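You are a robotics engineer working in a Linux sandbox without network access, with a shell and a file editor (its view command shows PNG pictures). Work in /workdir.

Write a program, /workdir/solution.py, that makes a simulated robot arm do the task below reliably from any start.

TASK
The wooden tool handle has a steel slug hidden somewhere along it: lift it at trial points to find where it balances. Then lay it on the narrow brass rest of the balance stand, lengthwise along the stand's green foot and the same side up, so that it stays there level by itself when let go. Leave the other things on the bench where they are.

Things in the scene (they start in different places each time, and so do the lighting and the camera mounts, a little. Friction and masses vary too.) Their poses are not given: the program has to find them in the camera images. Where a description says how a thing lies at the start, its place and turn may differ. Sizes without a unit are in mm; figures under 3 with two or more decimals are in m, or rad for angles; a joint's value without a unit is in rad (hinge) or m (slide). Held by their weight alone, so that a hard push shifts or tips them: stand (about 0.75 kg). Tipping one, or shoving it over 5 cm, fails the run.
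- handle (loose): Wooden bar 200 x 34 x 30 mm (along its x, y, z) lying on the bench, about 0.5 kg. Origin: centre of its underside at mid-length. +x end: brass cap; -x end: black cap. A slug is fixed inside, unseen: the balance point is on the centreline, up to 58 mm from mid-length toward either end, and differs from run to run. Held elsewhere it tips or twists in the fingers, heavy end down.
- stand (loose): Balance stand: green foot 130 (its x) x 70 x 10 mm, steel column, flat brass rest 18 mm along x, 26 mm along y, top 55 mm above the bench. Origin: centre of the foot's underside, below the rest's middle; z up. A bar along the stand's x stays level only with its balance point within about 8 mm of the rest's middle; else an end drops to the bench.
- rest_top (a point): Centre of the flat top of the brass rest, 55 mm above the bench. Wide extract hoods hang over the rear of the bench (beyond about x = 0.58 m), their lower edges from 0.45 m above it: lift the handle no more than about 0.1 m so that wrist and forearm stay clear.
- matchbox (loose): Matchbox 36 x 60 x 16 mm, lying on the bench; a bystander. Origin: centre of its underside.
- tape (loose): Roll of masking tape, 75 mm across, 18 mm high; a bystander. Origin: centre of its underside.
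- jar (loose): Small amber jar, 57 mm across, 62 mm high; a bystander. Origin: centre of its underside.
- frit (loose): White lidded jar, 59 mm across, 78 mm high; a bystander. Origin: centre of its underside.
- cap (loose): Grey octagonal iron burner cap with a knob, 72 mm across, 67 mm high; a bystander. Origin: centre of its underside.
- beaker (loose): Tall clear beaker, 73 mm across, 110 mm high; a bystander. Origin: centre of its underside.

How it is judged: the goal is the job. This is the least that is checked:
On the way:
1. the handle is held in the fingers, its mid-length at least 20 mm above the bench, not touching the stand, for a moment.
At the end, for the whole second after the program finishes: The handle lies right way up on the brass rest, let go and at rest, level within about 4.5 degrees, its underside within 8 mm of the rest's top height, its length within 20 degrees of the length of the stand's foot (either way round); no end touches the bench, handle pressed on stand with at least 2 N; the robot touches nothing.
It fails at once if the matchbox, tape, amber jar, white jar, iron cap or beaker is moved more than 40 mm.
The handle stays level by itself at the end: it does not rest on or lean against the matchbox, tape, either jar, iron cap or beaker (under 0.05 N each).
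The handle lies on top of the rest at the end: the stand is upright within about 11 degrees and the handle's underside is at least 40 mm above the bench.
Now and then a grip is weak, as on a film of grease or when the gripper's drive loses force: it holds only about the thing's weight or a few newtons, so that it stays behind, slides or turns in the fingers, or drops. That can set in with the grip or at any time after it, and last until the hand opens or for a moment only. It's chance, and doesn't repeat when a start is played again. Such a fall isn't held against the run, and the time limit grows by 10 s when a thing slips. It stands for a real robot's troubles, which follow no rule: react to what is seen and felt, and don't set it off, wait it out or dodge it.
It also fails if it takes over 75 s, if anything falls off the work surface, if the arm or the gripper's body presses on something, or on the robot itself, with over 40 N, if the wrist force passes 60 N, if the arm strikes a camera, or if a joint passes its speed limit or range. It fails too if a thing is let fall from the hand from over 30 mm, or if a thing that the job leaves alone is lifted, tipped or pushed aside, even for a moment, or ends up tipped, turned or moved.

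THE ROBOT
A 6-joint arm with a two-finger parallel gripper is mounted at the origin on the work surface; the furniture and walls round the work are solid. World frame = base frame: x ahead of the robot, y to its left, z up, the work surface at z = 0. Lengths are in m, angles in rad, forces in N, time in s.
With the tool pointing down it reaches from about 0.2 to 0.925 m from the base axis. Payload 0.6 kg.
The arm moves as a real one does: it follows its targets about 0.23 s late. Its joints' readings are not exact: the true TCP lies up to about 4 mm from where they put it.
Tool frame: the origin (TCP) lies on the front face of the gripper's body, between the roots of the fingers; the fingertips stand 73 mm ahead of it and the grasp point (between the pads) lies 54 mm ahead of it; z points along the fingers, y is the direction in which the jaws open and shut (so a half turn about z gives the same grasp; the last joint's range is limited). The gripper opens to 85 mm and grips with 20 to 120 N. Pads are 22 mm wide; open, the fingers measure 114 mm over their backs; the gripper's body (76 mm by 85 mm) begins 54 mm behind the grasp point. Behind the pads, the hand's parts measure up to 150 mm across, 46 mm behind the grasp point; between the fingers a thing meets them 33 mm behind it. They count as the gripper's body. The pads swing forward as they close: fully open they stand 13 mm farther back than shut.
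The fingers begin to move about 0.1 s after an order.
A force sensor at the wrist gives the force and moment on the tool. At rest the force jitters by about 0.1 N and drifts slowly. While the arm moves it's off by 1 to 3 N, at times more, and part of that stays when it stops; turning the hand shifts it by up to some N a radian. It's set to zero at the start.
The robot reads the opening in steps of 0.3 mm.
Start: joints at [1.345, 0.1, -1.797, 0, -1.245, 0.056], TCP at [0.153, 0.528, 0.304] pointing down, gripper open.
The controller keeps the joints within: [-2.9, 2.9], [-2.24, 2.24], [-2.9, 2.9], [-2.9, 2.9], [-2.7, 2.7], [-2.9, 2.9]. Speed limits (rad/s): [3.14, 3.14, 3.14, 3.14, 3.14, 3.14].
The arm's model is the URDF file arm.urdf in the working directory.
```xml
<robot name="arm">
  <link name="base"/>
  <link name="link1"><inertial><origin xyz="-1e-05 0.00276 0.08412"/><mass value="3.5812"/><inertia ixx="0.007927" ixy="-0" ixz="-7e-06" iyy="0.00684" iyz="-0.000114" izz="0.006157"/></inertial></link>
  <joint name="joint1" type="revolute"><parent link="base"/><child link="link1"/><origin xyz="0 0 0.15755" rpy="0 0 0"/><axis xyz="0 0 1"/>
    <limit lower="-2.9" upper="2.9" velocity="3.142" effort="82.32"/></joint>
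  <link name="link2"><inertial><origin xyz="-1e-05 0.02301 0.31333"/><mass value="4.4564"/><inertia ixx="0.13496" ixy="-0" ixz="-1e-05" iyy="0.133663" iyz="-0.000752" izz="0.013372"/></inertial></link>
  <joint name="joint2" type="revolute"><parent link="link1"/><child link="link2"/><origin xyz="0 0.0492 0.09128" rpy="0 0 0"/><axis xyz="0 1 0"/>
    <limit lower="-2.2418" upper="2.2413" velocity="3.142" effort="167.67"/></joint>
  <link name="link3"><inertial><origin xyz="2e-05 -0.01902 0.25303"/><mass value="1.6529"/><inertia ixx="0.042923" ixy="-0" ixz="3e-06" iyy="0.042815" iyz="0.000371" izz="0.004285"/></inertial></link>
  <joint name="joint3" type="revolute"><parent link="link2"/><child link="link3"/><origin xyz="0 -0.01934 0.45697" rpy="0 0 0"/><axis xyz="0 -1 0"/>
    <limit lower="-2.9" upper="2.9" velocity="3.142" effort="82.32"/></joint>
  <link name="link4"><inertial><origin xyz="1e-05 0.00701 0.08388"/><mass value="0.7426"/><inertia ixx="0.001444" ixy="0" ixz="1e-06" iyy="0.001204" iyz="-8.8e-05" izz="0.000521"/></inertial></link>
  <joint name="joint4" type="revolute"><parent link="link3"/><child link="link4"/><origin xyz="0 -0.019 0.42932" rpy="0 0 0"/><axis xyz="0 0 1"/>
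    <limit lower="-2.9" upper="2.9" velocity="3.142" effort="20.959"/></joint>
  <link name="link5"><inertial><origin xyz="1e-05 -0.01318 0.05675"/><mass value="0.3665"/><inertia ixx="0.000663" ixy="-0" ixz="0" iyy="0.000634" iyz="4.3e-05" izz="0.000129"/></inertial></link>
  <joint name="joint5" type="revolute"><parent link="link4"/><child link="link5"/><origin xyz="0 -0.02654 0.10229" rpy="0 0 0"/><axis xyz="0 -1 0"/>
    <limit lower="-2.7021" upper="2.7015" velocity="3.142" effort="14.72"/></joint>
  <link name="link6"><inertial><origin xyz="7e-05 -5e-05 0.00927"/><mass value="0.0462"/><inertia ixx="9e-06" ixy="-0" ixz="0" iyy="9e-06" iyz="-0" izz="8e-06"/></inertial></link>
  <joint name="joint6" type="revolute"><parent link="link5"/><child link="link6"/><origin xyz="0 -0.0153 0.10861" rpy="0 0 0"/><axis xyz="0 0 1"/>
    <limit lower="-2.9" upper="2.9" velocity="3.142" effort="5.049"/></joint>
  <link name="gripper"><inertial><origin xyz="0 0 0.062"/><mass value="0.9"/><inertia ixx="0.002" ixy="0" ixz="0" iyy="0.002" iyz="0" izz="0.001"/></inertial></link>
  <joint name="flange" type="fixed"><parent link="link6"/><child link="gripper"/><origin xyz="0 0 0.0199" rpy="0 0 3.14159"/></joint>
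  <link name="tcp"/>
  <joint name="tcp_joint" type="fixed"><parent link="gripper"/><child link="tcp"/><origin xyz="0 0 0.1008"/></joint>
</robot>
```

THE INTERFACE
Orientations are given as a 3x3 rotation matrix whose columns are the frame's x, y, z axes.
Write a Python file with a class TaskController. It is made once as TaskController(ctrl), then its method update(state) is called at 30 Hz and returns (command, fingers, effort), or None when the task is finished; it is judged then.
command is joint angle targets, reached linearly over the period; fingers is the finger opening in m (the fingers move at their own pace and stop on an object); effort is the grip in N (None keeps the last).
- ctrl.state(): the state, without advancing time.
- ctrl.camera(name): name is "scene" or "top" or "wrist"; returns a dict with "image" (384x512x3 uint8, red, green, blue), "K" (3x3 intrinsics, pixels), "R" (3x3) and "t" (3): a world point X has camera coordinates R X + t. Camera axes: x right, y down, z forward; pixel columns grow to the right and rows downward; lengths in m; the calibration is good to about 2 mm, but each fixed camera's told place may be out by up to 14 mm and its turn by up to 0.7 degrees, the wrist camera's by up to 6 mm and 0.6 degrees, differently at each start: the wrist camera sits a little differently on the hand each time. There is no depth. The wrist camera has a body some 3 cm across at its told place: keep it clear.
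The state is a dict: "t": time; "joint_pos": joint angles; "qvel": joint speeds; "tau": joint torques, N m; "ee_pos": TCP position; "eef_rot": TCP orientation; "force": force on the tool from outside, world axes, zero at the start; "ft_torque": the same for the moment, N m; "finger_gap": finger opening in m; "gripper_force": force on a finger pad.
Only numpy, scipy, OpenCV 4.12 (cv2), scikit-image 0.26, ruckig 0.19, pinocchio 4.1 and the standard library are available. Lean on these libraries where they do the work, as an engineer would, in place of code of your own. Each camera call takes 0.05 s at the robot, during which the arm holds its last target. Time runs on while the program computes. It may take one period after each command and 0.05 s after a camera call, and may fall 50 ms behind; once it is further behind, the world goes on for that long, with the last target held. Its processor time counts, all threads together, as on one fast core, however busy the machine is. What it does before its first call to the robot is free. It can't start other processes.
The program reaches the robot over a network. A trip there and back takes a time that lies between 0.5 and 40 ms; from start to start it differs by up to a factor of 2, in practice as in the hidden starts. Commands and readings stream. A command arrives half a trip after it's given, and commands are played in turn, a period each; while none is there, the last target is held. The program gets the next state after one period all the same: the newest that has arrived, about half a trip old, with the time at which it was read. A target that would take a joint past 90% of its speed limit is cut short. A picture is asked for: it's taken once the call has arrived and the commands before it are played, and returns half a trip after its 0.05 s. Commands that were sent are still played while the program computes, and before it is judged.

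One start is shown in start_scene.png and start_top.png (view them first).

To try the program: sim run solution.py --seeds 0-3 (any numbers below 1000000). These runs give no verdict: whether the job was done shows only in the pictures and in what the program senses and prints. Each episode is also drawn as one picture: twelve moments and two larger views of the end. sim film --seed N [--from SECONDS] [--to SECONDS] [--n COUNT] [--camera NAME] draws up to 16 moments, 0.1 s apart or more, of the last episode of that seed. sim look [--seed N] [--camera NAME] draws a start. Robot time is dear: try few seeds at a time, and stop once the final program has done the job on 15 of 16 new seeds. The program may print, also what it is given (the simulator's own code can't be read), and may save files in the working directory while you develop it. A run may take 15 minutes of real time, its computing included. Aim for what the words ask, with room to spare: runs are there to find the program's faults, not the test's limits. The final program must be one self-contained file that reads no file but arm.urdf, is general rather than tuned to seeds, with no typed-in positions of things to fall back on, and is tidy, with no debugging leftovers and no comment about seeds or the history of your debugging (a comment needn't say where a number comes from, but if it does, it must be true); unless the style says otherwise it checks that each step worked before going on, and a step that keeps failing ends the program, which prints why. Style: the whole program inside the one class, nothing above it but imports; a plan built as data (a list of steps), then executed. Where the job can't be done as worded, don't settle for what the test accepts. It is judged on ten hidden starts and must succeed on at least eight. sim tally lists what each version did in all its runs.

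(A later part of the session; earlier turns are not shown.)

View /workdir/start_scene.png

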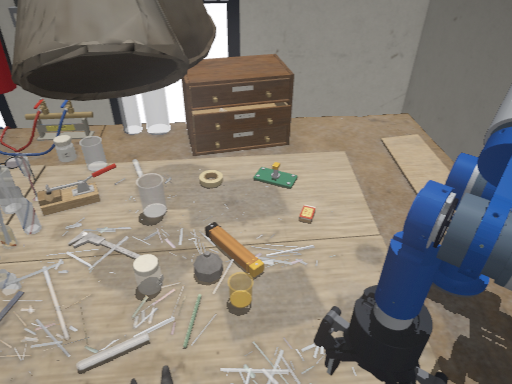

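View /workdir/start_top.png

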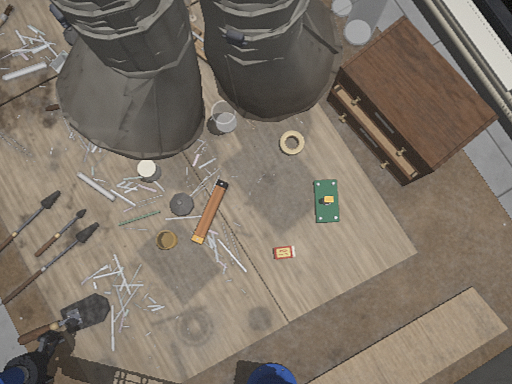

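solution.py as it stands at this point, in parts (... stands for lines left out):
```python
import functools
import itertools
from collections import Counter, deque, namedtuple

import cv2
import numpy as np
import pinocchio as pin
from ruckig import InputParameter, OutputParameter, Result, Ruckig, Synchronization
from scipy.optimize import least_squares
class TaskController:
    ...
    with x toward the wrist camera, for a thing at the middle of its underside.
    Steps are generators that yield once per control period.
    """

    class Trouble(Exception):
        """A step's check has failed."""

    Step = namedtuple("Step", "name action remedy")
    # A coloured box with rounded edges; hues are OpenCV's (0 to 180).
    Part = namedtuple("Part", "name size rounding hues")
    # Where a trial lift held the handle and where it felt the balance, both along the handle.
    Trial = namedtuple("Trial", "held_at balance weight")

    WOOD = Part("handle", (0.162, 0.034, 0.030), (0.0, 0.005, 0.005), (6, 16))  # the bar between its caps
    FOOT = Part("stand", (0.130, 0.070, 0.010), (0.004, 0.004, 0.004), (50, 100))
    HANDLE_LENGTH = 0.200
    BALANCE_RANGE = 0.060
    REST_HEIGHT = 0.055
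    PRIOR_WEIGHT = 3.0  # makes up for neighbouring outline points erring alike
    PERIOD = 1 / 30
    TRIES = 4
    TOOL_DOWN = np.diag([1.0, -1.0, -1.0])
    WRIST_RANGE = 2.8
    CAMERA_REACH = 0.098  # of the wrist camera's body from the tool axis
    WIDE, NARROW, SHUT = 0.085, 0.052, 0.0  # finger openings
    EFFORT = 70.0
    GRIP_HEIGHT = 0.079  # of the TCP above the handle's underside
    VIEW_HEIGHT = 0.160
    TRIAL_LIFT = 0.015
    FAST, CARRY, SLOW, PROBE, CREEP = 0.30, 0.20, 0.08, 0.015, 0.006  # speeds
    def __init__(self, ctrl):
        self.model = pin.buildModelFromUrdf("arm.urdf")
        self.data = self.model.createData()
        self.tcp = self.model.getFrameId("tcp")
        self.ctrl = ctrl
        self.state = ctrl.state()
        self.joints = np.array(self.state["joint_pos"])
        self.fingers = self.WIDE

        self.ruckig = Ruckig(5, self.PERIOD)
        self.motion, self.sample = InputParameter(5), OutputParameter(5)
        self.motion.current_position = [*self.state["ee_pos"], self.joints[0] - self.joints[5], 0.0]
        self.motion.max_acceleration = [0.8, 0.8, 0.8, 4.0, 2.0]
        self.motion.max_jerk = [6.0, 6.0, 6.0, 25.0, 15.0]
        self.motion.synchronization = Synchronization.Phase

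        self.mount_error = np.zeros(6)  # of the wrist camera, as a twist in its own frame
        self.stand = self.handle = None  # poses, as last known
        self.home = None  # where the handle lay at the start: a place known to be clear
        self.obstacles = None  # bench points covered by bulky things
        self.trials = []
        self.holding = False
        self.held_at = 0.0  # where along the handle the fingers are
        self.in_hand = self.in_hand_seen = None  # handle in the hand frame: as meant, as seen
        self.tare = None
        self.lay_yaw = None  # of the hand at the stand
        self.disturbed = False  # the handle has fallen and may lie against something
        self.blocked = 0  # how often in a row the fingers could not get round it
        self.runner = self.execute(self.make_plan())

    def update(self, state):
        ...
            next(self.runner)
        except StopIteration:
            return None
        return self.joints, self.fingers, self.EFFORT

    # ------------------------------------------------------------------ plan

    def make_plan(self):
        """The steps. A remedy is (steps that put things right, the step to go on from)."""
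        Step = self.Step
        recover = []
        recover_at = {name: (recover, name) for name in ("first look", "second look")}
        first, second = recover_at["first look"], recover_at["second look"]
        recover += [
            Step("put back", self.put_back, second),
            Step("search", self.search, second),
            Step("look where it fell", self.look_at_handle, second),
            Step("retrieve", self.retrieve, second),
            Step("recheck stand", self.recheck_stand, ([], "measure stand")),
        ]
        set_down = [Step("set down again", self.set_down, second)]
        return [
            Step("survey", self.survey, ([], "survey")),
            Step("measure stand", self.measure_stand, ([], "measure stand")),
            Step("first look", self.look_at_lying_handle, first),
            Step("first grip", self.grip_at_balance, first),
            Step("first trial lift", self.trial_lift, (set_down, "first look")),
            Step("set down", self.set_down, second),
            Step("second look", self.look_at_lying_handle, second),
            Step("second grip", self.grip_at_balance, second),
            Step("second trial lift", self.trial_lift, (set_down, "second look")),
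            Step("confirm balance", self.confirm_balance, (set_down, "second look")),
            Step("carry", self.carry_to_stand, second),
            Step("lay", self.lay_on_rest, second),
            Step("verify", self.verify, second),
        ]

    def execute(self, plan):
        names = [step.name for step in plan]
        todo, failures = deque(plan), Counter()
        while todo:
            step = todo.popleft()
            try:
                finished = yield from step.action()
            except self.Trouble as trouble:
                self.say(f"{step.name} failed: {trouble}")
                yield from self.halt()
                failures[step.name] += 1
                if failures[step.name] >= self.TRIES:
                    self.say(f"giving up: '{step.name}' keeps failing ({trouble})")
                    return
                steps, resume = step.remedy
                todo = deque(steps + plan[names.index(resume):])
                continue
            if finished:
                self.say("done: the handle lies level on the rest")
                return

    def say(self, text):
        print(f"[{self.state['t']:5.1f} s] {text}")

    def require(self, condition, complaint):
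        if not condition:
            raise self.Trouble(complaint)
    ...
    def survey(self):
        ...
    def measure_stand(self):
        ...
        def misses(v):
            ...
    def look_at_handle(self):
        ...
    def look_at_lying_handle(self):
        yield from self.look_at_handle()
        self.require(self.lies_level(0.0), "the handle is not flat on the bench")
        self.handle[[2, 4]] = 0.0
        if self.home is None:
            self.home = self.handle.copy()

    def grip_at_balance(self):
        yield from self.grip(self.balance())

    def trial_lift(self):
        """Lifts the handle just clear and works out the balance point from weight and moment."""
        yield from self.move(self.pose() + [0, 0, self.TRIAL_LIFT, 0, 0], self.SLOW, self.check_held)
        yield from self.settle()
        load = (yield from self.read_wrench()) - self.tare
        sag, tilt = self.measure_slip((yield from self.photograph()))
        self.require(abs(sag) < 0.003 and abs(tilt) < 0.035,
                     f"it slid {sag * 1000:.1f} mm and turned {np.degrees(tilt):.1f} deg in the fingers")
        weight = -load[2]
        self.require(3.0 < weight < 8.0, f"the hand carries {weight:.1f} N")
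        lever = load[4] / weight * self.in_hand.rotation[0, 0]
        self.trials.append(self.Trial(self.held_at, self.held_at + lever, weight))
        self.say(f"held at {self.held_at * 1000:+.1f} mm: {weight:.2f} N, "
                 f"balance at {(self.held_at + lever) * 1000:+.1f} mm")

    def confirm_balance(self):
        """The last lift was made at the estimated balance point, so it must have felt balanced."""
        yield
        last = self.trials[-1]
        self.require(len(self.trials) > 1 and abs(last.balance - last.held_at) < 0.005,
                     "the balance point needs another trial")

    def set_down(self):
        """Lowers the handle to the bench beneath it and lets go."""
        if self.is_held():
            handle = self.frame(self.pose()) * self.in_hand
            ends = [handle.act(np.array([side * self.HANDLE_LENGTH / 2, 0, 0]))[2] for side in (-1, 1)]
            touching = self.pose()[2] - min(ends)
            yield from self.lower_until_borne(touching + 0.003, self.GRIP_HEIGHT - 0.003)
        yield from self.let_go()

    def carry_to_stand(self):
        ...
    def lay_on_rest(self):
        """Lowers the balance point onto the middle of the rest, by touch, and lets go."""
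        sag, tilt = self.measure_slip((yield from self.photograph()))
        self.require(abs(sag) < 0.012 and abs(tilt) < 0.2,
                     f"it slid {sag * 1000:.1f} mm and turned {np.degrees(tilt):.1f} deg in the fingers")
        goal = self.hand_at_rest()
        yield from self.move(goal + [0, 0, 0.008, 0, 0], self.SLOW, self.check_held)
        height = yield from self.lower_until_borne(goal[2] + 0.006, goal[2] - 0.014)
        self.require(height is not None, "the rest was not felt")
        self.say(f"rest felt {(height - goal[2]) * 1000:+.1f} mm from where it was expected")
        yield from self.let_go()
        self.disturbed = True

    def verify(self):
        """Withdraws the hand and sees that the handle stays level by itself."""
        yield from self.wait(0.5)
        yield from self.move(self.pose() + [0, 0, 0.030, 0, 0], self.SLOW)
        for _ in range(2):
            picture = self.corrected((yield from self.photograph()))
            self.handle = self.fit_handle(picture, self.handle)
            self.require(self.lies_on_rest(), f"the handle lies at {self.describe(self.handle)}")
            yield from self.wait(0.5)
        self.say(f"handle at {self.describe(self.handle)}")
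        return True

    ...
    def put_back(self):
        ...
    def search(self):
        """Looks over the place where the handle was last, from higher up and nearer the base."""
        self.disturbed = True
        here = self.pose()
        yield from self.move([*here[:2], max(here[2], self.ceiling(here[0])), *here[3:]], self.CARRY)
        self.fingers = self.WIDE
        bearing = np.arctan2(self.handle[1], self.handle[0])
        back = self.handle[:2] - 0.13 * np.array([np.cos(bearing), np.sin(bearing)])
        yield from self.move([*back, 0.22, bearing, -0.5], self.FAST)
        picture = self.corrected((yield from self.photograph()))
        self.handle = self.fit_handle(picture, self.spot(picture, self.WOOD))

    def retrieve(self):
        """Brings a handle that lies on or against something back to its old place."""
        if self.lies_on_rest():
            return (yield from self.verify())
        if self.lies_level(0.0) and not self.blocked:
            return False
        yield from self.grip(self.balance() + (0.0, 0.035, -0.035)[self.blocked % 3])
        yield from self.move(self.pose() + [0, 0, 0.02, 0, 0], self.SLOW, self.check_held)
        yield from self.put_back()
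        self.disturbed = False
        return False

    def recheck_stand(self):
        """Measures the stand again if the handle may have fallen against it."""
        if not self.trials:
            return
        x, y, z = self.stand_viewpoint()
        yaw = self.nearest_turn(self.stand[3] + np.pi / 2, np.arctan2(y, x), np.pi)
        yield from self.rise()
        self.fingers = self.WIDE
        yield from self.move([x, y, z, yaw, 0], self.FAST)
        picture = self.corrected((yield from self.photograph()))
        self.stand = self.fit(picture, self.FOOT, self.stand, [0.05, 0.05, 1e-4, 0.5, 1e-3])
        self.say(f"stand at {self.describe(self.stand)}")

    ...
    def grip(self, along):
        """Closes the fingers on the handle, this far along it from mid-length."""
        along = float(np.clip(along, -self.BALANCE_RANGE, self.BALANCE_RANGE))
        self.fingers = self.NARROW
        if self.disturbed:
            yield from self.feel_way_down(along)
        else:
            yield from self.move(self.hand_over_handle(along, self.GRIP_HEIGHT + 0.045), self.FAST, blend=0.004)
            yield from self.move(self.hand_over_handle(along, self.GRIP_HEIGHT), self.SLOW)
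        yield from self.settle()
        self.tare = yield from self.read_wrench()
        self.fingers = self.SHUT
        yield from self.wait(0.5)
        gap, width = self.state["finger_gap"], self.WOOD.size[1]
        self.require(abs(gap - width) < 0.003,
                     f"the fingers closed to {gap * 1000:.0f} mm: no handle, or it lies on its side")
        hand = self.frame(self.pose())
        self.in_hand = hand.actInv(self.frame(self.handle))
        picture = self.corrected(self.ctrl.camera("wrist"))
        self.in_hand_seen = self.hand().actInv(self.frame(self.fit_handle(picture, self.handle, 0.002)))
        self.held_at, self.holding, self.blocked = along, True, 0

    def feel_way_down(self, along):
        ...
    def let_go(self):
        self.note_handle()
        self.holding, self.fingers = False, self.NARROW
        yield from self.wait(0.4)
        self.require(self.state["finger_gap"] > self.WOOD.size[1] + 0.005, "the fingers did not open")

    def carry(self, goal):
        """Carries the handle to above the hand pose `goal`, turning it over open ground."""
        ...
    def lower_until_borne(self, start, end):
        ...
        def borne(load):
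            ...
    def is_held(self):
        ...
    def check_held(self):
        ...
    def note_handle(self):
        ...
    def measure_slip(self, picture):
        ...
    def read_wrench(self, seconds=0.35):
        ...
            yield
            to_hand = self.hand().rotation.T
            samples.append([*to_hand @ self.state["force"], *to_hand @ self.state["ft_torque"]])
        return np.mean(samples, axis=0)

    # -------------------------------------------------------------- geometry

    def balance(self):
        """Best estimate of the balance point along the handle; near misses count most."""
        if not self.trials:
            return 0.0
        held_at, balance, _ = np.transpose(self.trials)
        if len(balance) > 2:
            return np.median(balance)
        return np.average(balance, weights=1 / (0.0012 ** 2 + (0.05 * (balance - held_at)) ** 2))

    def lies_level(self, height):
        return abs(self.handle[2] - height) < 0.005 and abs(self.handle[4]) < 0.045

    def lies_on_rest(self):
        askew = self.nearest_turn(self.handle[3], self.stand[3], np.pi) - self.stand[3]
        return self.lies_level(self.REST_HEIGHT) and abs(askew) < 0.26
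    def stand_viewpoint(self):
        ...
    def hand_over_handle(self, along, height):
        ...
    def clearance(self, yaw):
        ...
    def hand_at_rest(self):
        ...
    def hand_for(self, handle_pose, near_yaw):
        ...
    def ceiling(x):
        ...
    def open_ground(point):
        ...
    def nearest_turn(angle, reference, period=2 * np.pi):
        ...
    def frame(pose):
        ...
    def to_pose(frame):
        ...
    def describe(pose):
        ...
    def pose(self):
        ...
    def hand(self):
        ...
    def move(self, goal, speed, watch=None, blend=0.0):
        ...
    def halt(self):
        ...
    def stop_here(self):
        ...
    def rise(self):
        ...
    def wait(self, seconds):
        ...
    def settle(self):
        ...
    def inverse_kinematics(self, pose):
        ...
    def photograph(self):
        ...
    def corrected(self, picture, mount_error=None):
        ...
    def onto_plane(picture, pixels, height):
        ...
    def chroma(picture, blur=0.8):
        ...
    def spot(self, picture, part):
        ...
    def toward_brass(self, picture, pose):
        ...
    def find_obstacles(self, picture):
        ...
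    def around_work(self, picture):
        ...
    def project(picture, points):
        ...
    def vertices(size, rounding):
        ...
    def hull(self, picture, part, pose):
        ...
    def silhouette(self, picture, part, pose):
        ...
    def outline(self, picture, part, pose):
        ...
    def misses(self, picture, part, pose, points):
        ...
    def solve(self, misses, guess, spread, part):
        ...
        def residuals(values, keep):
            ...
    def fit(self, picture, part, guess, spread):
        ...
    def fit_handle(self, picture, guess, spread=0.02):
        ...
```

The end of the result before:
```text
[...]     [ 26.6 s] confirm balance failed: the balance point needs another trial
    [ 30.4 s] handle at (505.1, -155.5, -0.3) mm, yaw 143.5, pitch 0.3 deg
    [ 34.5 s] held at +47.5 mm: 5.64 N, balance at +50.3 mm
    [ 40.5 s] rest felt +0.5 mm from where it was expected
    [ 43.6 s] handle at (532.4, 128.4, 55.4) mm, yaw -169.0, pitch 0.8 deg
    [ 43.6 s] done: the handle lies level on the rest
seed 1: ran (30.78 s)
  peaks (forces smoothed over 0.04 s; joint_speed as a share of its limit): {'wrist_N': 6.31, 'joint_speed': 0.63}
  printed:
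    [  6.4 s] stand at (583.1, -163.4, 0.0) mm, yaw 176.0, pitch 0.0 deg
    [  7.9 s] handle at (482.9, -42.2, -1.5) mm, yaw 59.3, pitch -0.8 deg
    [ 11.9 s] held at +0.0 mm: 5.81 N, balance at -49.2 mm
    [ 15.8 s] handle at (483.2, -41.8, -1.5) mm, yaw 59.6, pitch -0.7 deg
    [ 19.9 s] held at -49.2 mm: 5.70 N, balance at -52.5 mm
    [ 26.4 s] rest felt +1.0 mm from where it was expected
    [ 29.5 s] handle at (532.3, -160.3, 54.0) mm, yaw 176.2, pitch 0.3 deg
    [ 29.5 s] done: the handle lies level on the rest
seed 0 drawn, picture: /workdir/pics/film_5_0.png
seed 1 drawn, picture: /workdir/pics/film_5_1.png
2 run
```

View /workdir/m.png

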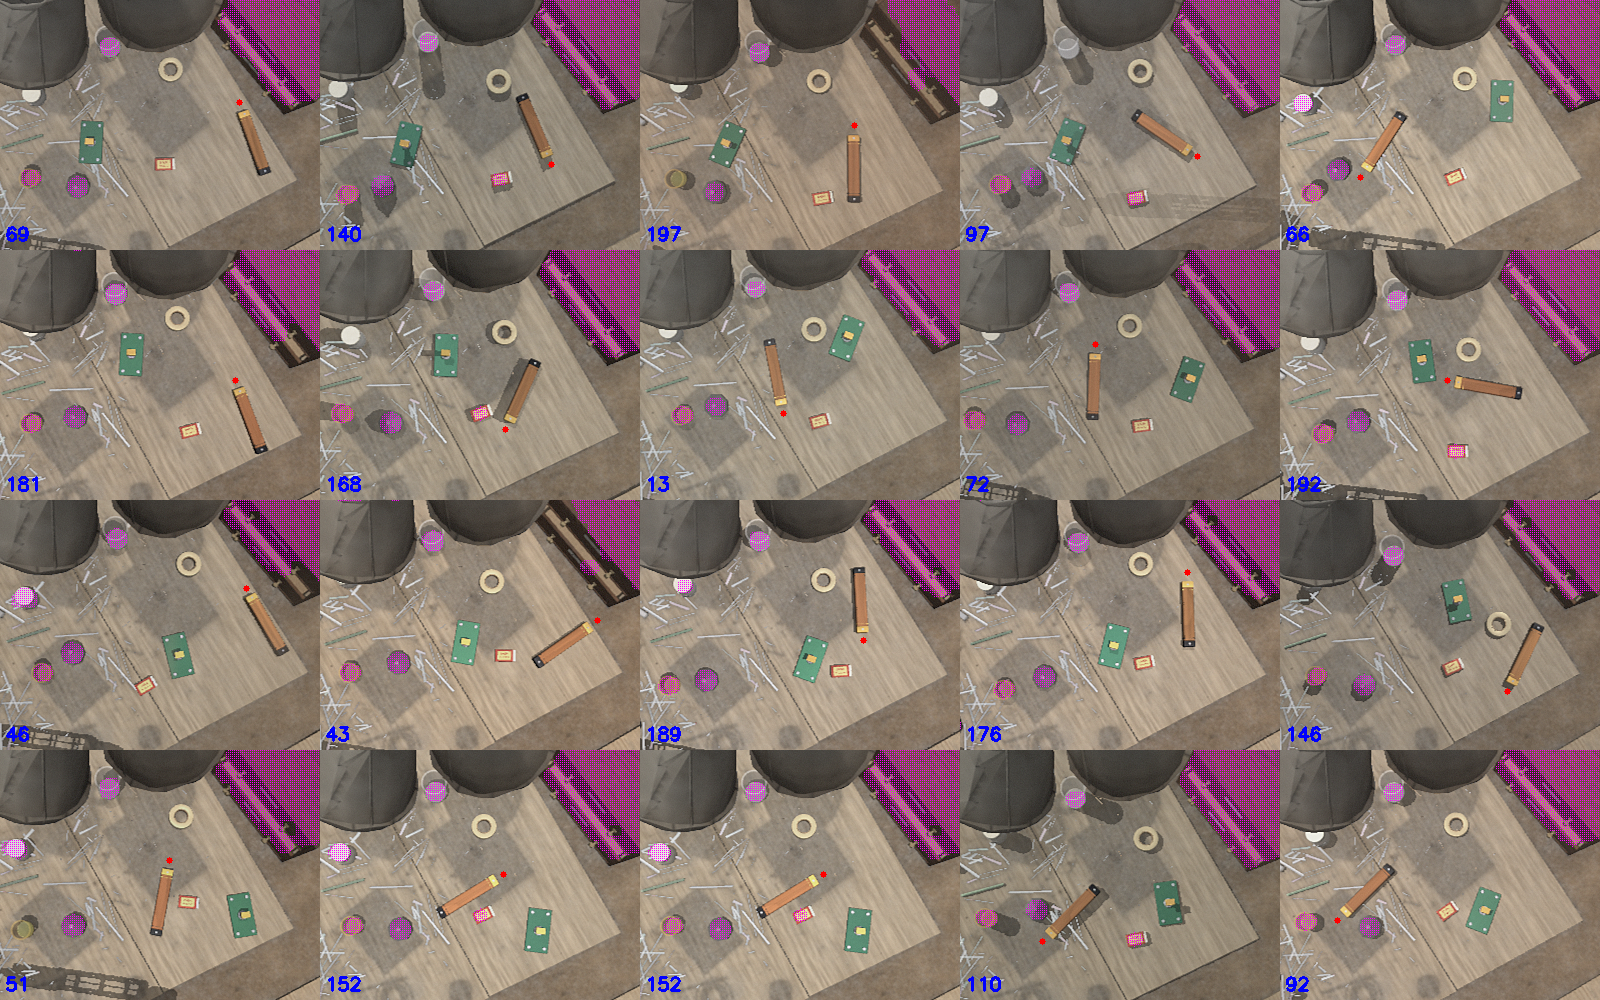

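```bash
cd /workdir; python3 - <<'E'
import pickle,numpy as np,itertools
np.set_printoptions(precision=2,suppress=True,linewidth=200)
for f in ['d/p1_786.pkl','d/p1_688.pkl']:
    log,pics=pickle.load(open(f,'rb'))
    for tag,g in itertools.groupby(log,key=lambda s:s['tag']):
        g=list(g)
        if tag not in('open','up8','up30'): continue
        R=g[-1]['eef_rot']; n=len(g)//5*5
        F=np.array([R.T@s['force'] for s in g])[:n,2].reshape(-1,5).mean(1); M=np.array([R.T@s['ft_torque'] for s in g])[:n,1].reshape(-1,5).mean(1)
        print(tag,F,(M-M[-1])*200)
E
```

View /workdir/pics/film_5_0.png

```text
open [ 0.24  0.31  0.08  0.01 -0.03 -0.07] [-0.31 -0.58 -0.02  0.04  0.33  0.  ]
up8 [5.2  5.21 5.48 5.51 5.51 5.49 5.5  5.52 5.48] [ 0.31  0.36  0.15 -0.35  0.27  0.38  0.23 -0.13  0.  ]
up30 [5.39 5.31 5.19 5.3  5.28 5.35 5.32 5.28 5.25] [-1.93 -1.59  0.07 -0.47 -0.29 -1.03 -0.25 -0.49  0.  ]
up30 [6.04 5.61 5.21 5.19 5.31 5.31 5.28 5.28 5.3 ] [ 4.55  1.39  1.67  0.28  0.19  0.51 -0.17  0.14  0.  ]
up8 [5.41 5.4  5.44 5.49 5.5  5.46 5.38] [ 0.33  0.44  0.54 -0.16  0.12  0.44  0.  ]
open [ 0.07 -0.04  0.06  0.02 -0.04 -0.02] [ 1.06 -0.1   0.41 -0.02  0.17  0.  ]
up8 [5.3  5.09 5.37 5.41 5.33 5.33 5.29 5.28 5.29] [-1.57 -0.69 -1.36 -0.61 -0.41  0.32 -0.42 -0.23  0.  ]
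up30 [5.16 5.26 5.46 5.24 5.36 5.35 5.36 5.41 5.36] [-1.5  -0.03  0.29  2.06  0.86  1.54  0.38  0.3   0.  ]
up8 [5.79 5.04 5.14 5.06 5.08 5.11 5.05] [ 0.52  0.41 -0.31 -0.45  0.24 -0.59  0.  ]
open [-0.16  0.01  0.07 -0.1  -0.08  0.03] [-1.42 -0.74 -0.46 -0.58  0.14  0.  ]
up8 [5.23 5.2  5.24 5.34 5.3  5.26 5.25 5.29 5.32] [-0.13  0.04 -0.2   0.14 -0.54 -0.21 -0.75 -0.74  0.  ]
up30 [5.05 5.23 5.44 5.35 5.23 5.21 5.23 5.28 5.27] [ 0.03 -1.15 -0.97 -0.58 -0.02 -0.53 -0.62 -1.14  0.  ]
up8 [5.08 4.96 4.93 4.86 5.   5.04 4.99] [-0.4   0.18 -0.37 -0.65 -0.25 -0.    0.  ]
open [ 0.17  0.05 -0.11 -0.03 -0.02  0.03] [ 0.45  0.78  0.01  0.14 -0.31  0.  ]
up8 [5.41 5.64 5.61 5.67 5.77 5.7  5.64 5.66 5.58] [-0.8   2.56  1.71  0.32  0.42  0.27  1.5   0.08  0.  ]
up30 [5.34 5.58 5.47 5.42 5.53 5.64 5.6  5.54 5.56] [-0.37 -1.13  0.11 -0.85 -0.04 -1.12  0.28 -0.21  0.  ]
up30 [5.76 5.57 5.3  5.13 5.11 5.15 5.2  5.18 5.21] [ 6.03  1.04 -0.2  -0.86 -1.24 -0.49 -1.27 -0.68  0.  ]
up8 [6.04 5.26 5.37 5.38 5.37 5.42 5.35] [ 0.79  0.94  0.25 -1.16 -0.58 -0.73  0.  ]
open [-0.13  0.09 -0.07 -0.05 -0.09 -0.08] [ 1.95  0.13 -0.26  0.62 -0.35  0.  ]
up8 [5.51 5.76 5.64 5.65 5.69 5.68 5.66 5.62 5.59] [ 0.24 -0.31  0.49  0.43  0.92  0.92  0.44 -0.13  0.  ]
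up30 [5.33 5.34 5.39 5.44 5.45 5.37 5.4  5.38 5.41] [-2.66 -2.41 -0.42  0.62 -0.25 -0.94  0.15 -0.6   0.  ]
up8 [5.94 5.71 5.41 5.41 5.33 5.29 5.39] [ 0.53  0.91  0.83  0.07  0.19 -0.19  0.  ]
open [-0.1   0.1   0.2   0.18  0.13  0.14] [ 1.04  0.72  0.06  0.7  -0.11  0.  ]
up8 [5.5  5.49 5.53 5.54 5.46 5.5  5.48 5.53 5.48] [ 0.29  1.13  0.32 -0.7  -0.71 -0.66 -0.19 -0.67  0.  ]
up30 [5.52 5.44 5.39 5.35 5.38 5.49 5.48 5.51 5.53] [ 0.43 -1.17 -0.26 -0.08 -0.48 -0.5  -0.44  0.17  0.  ]
up8 [6.   5.52 5.44 5.55 5.46 5.47 5.51] [-1.27 -0.22 -1.27 -1.18 -0.34 -0.19  0.  ]
```

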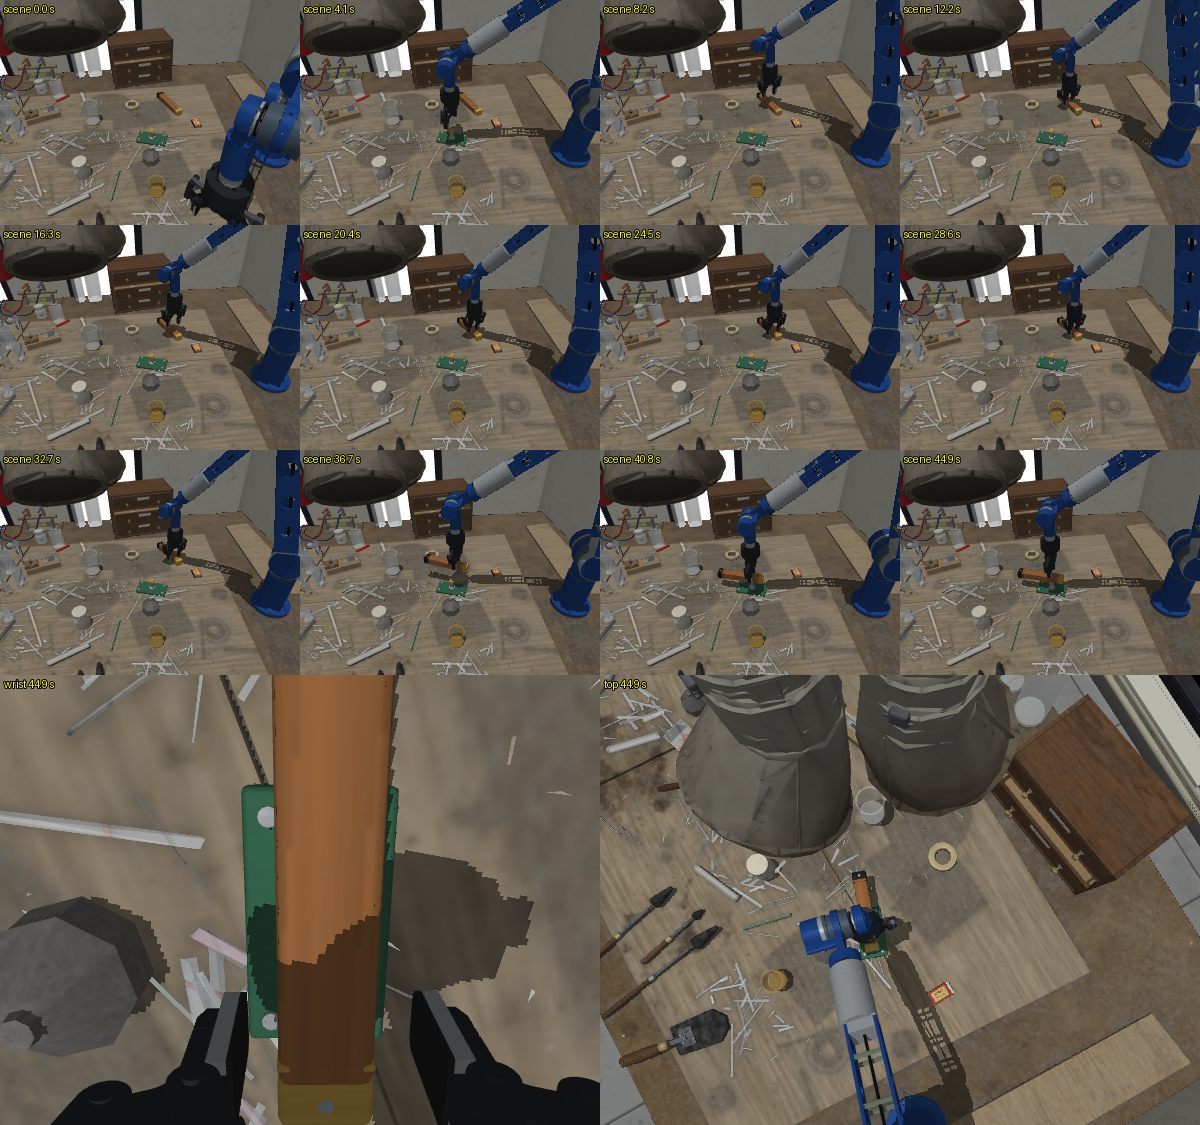

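```bash
cd /workdir; python3 - <<'E'
s=open('solution.py').read()
def rep(a,b,n=1):
    global s
    assert s.count(a)>=1,a
    s=s.replace(a,b)
old=s[s.index("    def make_plan"):s.index("    def say(")]
rep(old,'''    def make_plan(self):
        """The steps of the job, and the remedies: steps that put things right after a failure."""
        plan = [
            ("survey", self.survey, "retry", "survey"),
            ("measure stand", self.measure_stand, "retry", "measure stand"),
            ("first look", self.look_at_lying_handle, "recover", "first look"),
            ("first grip", self.grip_at_balance, "recover", "first look"),
            ("first trial lift", self.trial_lift, "release", "first look"),
            ("set down", self.set_down, "recover", "second look"),
            ("second look", self.look_at_lying_handle, "recover", "second look"),
            ("second grip", self.grip_at_balance, "recover", "second look"),
            ("second trial lift", self.trial_lift, "release", "second look"),
            ("confirm balance", self.confirm_balance, "release", "second look"),
            ("carry", self.carry_to_stand, "recover", "second look"),
            ("lay", self.lay_on_rest, "recover", "second look"),
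            ("verify", self.verify, "recover", "second look"),
        ]
        remedies = {
            "retry": [],
            "release": [("set down again", self.set_down, "recover", "second look")],
            "recover": [
                ("put back", self.put_back, "recover", "second look"),
                ("search", self.search, "recover", "second look"),
                ("retrieve", self.retrieve, "recover", "second look"),
                ("recheck stand", self.recheck_stand, "retry", "measure stand"),
            ],
        }
        return plan, remedies

    def execute(self, plan, remedies):
        names = [self.Step(*step).name for step in plan]
        todo, failures = deque(plan), Counter()
        while todo:
            step = self.Step(*todo.popleft())
            try:
                finished = yield from step.action()
            except self.Trouble as trouble:
                self.say(f"{step.name} failed: {trouble}")
                yield from self.halt()
                failures[step.name] += 1
                if failures[step.name] >= self.TRIES:
                    self.say(f"giving up: '{step.name}' keeps failing")
                    with contextlib.suppress(self.Trouble):
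                        yield from self.put_back()
                    return
                todo = deque(remedies[step.remedy] + plan[names.index(step.resume):])
            else:
                if finished:
                    self.say("done: the handle lies level on the rest")
                    return

''')
rep("self.execute(self.make_plan())","self.execute(*self.make_plan())")
rep("import functools","import contextlib\nimport functools")
rep('''    Step = namedtuple("Step", "name action remedy")''','''    # If the action fails, the named remedy is run and the plan is taken up again at `resume`.
    Step = namedtuple("Step", "name action remedy resume")''')
rep('''    # Where a trial lift held the handle and where it felt the balance, both along the handle.
    Trial = namedtuple("Trial", "held_at balance weight")''','''    # Where along the handle a trial lift held it, and the moment about that place and weight it felt.
    Trial = namedtuple("Trial", "held_at moment weight")''')
rep(s[s.index("        lever = load[4]"):s.index("    def confirm_balance")],'''        moment = load[4] * self.in_hand.rotation[0, 0]
        self.trials.append(self.Trial(self.held_at, moment, weight))
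        self.say(f"held at {self.held_at * 1000:+.1f} mm: {weight:.2f} N, {moment:+.3f} N m; "
                 f"balance point now put at {self.balance() * 1000:+.1f} mm")

''')
rep("abs(last.balance - last.held_at) < 0.005","abs(last.moment / last.weight) < 0.006")
rep(s[s.index("        held_at, balance, _ = np"):s.index("    def lies_level")],'''        held_at, moment, weight = np.transpose(self.trials)
        lever = moment / weight.mean()
        doubt = np.hypot(0.0015, 0.06 * lever)
        return least_squares(lambda x: (held_at + lever - x) / doubt, held_at[-1] + lever[-1],
                             loss="soft_l1", x_scale=0.01).x[0]

''')
# cache the estimate
rep("    def balance(self):\n        \"\"\"Best estimate of the balance point along the handle; near misses count most.\"\"\"\n        if not self.trials:\n            return 0.0\n","    def estimate_balance(self):\n        \"\"\"The balance point that fits all the trial lifts; those made near it count most.\"\"\"\n")
rep("self.balance()","self.balance")
rep("        self.trials.append(self.Trial(self.held_at, moment, weight))\n","        self.trials.append(self.Trial(self.held_at, moment, weight))\n        self.balance = self.estimate_balance()\n")
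rep("        self.trials = []\n","        self.trials = []\n        self.balance = 0.0  # balance point along the handle, from mid-length toward the brass cap\n")
rep("        yield from self.settle()\n        load = (yield","        yield from self.settle()\n        yield from self.wait(0.15)\n        load = (yield")
rep("        yield from self.settle()\n        self.tare","        yield from self.settle()\n        yield from self.wait(0.15)\n        self.tare")
rep('''        yield from self.wait(0.5)
        yield from self.move(self.pose() + [0, 0, 0.030, 0, 0], self.SLOW)
''','''        yield from self.wait(0.4)
        x, y, _, yaw, pitch = self.pose()
        yield from self.move([x, y, self.ceiling(x), yaw, pitch], self.SLOW)
        self.fingers = self.WIDE
''')
rep("touching + 0.003, self.GRIP_HEIGHT - 0.003)","touching + margin, self.GRIP_HEIGHT - 0.003)")
rep("            touching = self.pose()[2] - min(ends)\n","            touching, margin = self.pose()[2] - min(ends), 0.007 if self.disturbed else 0.003\n")
rep('''        self.handle = self.fit_handle(picture, self.spot(picture, self.WOOD))
''','''        self.handle = self.fit_handle(picture, self.spot(picture, self.WOOD), 0.05)
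        self.say(f"handle found at {self.describe(self.handle)}")
        if self.lies_on_rest():
            return True
        yield from self.move([*back, 0.22, self.hand_over_handle(0.0, self.VIEW_HEIGHT)[3], 0], self.FAST, blend=0.02)
        return False
''')
rep('''        if self.lies_on_rest():
            return (yield from self.verify())
        if self.lies_level(0.0) and not self.blocked:
            return False
''','''        yield from self.look_at_handle()
        if self.lies_level(0.0) and not self.blocked:
            return
''')
rep('''        self.disturbed = False
        return False
''','''        self.disturbed = False
''')
rep('''        yield from self.let_go()
        self.disturbed = True
''','''        yield from self.let_go()
''')
rep('''        if not self.trials:
            return
        x, y, z''','''        if np.linalg.norm(self.fell_at - self.stand[:2]) > 0.22:
            return
        x, y, z''')
rep("        self.disturbed = True\n        here = self.pose()\n","        here = self.pose()\n        self.disturbed, self.fell_at = True, self.handle[:2].copy()\n")
rep("        self.blocked = 0  #","        self.fell_at = None\n        self.blocked = 0  #")
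open('solution.py','w').write(s)
E
cat > mkinj.py <<'E'
import sys
s=open('solution.py').read().replace('class TaskController','class Base')
s+='''
import pickle
class TaskController(Base):
    MODE=%r
    used=False; hold=0
    def check_held(self):
        if not self.used and len(self.trials)>=2 and self.pose()[2]>0.14:
            d=np.linalg.norm(self.pose()[:2]-self.stand[:2])
            if self.MODE.startswith('drop') and d<float(self.MODE[4:]):
                self.used=True; self.hold=6; self.say('INJECT drop')
        return super().check_held()
    def hand_at_rest(self):
        g=super().hand_at_rest()
        if self.MODE.startswith('off') and not self.used:
            o=float(self.MODE[3:]); g[:2]+=o*np.array([np.cos(g[3]),np.sin(g[3])])
        return g
    def verify(self):
        self.used=True
        return (yield from super().verify())
    def update(self,st):
        r=super().update(st)
        if r is not None and self.hold>0:
            self.hold-=1; return r[0],0.045,r[2]
        return r
'''%sys.argv[1]
open('inj.py','w').write(s)
E
python3 mkinj.py drop0.15; sim run inj.py --seeds 3; python3 mkinj.py off0.014; sim run inj.py --seeds 2; python3 mkinj.py drop0.05; sim run inj.py --seeds 5
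```

```text
seed 3: ran (56.53 s)
  peaks (forces smoothed over 0.04 s; joint_speed as a share of its limit): {'wrist_N': 6.97, 'joint_speed': 0.63}
  printed:
    [  6.3 s] stand at (392.3, -171.2, 0.0) mm, yaw 164.5, pitch 0.0 deg
    [  8.5 s] handle at (433.5, 122.8, -1.2) mm, yaw 91.9, pitch -0.8 deg
    [ 12.8 s] held at +0.0 mm: 5.10 N, -0.209 N m; balance point now put at -41.0 mm
    [ 16.7 s] handle at (433.9, 123.0, -1.3) mm, yaw 92.0, pitch -0.8 deg
    [ 21.1 s] second trial lift failed: it slid 14.6 mm and turned -0.0 deg in the fingers
    [ 23.9 s] handle at (434.2, 122.6, -1.4) mm, yaw 92.1, pitch -0.9 deg
    [ 28.2 s] held at -41.0 mm: 5.21 N, -0.002 N m; balance point now put at -41.2 mm
    [ 29.7 s] INJECT drop
    [ 30.1 s] carry failed: the handle fell from the fingers
    [ 32.8 s] handle found at (380.7, 19.3, -1.0) mm, yaw 165.5, pitch 1.9 deg
    [ 35.1 s] handle at (379.3, 18.6, -1.5) mm, yaw 165.7, pitch -0.5 deg
    [ 37.2 s] stand at (392.3, -171.2, -0.0) mm, yaw 164.5, pitch 0.0 deg
    [ 39.2 s] handle at (379.3, 18.6, -1.5) mm, yaw 165.6, pitch -0.6 deg
    [ 46.5 s] held at -41.2 mm: 5.22 N, +0.004 N m; balance point now put at -40.8 mm
    [ 52.1 s] rest felt +0.4 mm from where it was expected
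    [ 55.2 s] handle at (352.6, -160.9, 53.7) mm, yaw 164.5, pitch -0.7 deg
    [ 55.2 s] done: the handle lies level on the rest
seed 3 drawn, picture: /workdir/pics/film_6_3.png
1 run
seed 2: ran (67.97 s)
  peaks (forces smoothed over 0.04 s; joint_speed as a share of its limit): {'wrist_N': 6.69, 'joint_speed': 0.77}
  printed:
    [  5.8 s] stand at (594.7, 72.6, 0.0) mm, yaw 159.4, pitch 0.0 deg
    [  8.1 s] handle at (453.0, -241.0, -0.9) mm, yaw 13.9, pitch 0.3 deg
    [ 12.5 s] held at +0.0 mm: 5.07 N, +0.083 N m; balance point now put at +16.5 mm
    [ 16.3 s] handle at (453.1, -241.2, -1.2) mm, yaw 13.9, pitch 0.4 deg
    [ 20.6 s] held at +16.5 mm: 5.83 N, -0.001 N m; balance point now put at +15.9 mm
    [ 27.2 s] rest felt +0.7 mm from where it was expected
    [ 29.0 s] verify failed: the handle lies at (630.2, 59.4, 10.5) mm, yaw -20.5, pitch 2.0 deg
    [ 31.1 s] handle found at (706.2, 32.0, 6.4) mm, yaw -20.8, pitch 1.2 deg
    [ 33.8 s] handle at (703.0, 32.1, 6.2) mm, yaw -20.6, pitch 3.8 deg
    [ 50.5 s] stand at (594.5, 72.6, 0.0) mm, yaw 159.1, pitch 0.0 deg
    [ 52.8 s] handle at (452.7, -241.4, -1.1) mm, yaw 13.9, pitch 0.4 deg
    [ 57.2 s] held at +15.9 mm: 5.56 N, +0.003 N m; balance point now put at +16.0 mm
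    [ 63.6 s] rest felt +0.7 mm from where it was expected
    [ 66.7 s] handle at (579.8, 78.3, 54.7) mm, yaw -20.9, pitch 0.0 deg
    [ 66.7 s] done: the handle lies level on the rest
seed 2 drawn, picture: /workdir/pics/film_7_2.png
1 run
seed 5: ran (73.48 s)
  peaks (forces smoothed over 0.04 s; joint_speed as a share of its limit): {'wrist_N': 6.19, 'joint_speed': 0.63}
  printed:
    [  6.5 s] stand at (572.2, -211.6, 0.0) mm, yaw 158.8, pitch 0.0 deg
    [  8.3 s] handle at (553.7, 16.0, -1.6) mm, yaw -142.0, pitch 1.4 deg
    [ 12.7 s] held at +0.0 mm: 5.28 N, +0.276 N m; balance point now put at +52.2 mm
    [ 16.5 s] handle at (553.9, 15.9, -1.9) mm, yaw -142.0, pitch 1.6 deg
    [ 20.9 s] held at +52.2 mm: 5.45 N, +0.013 N m; balance point now put at +54.2 mm
    [ 23.7 s] INJECT drop
    [ 24.7 s] lay failed: the handle fell from the fingers
    [ 26.9 s] handle found at (537.5, -120.6, -2.0) mm, yaw 9.2, pitch -1.9 deg
    [ 29.4 s] handle at (534.8, -120.4, -1.6) mm, yaw 9.2, pitch 0.8 deg
    [ 31.2 s] stand at (572.1, -214.2, -0.0) mm, yaw 159.0, pitch 0.0 deg
    [ 33.1 s] handle at (534.8, -120.4, -1.6) mm, yaw 9.1, pitch 0.5 deg
    [ 40.6 s] second trial lift failed: it slid 15.3 mm and turned -0.8 deg in the fingers
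    [ 43.5 s] handle at (534.4, -120.9, -1.5) mm, yaw 8.9, pitch 0.8 deg
    [ 51.1 s] held at +54.2 mm: 5.68 N, -0.035 N m; balance point now put at +50.9 mm
    [ 51.2 s] confirm balance failed: the balance point needs another trial
    [ 55.6 s] handle at (534.6, -121.3, -1.5) mm, yaw 8.8, pitch 0.8 deg
    [ 63.1 s] held at +50.9 mm: 5.06 N, +0.012 N m; balance point now put at +52.7 mm
    [ 69.1 s] rest felt +0.5 mm from where it was expected
    [ 72.2 s] handle at (522.4, -195.3, 53.6) mm, yaw -21.0, pitch 1.0 deg
    [ 72.2 s] done: the handle lies level on the rest
seed 5 drawn, picture: /workdir/pics/film_8_5.png
1 run
```

View /workdir/pics/film_7_2.png

```bash
cd /workdir; sim film --seed 5 --from 23.5 --to 25.1 --n 16 --camera scene
```

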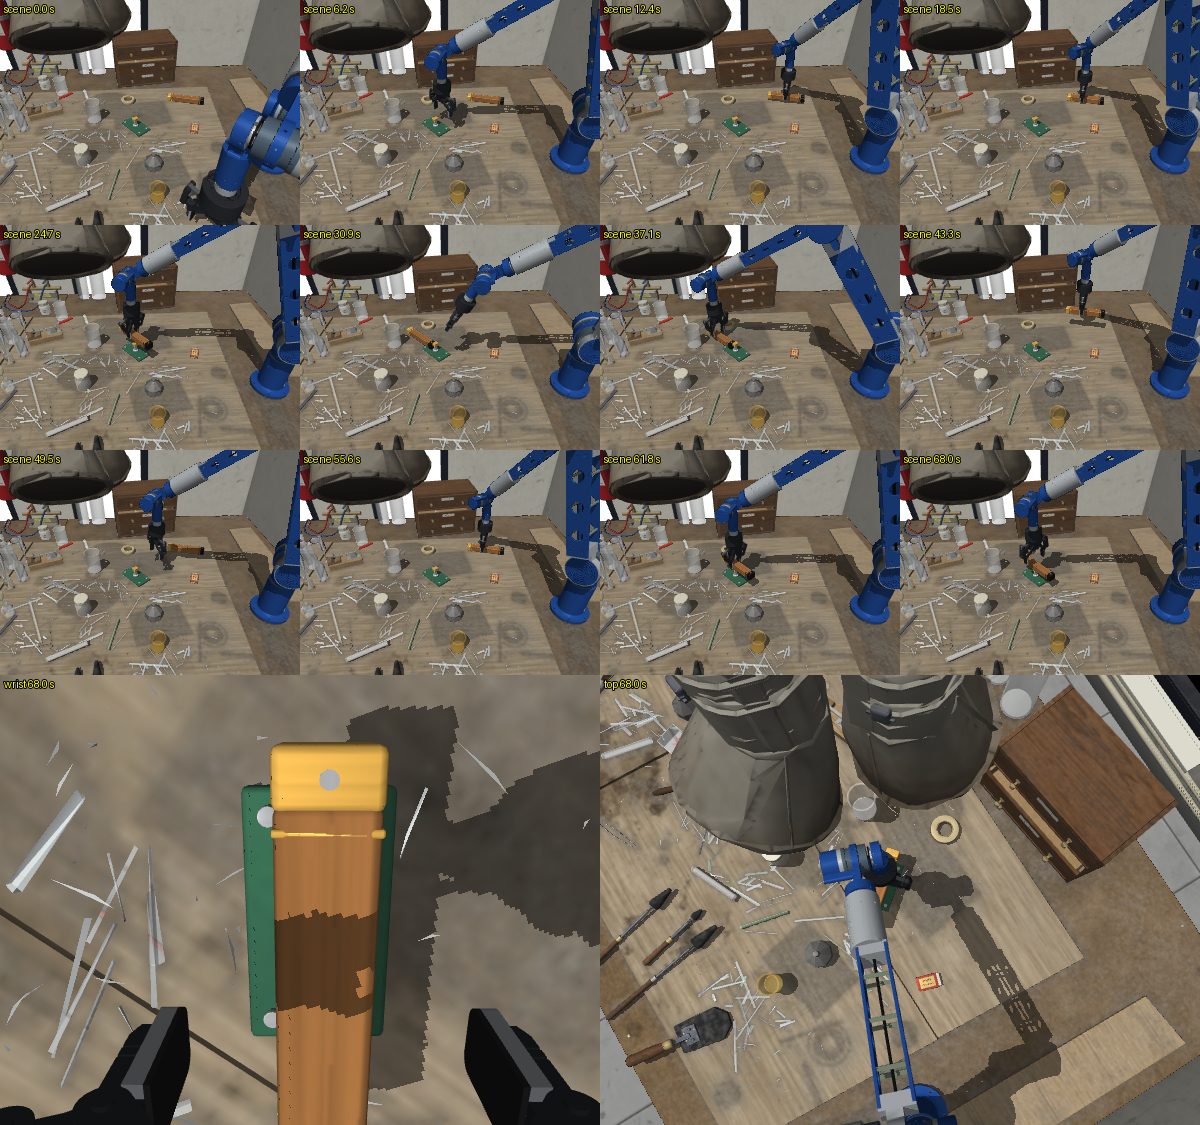

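```text
picture: /workdir/pics/part_0_5.png
```

View /workdir/pics/part_0_5.png

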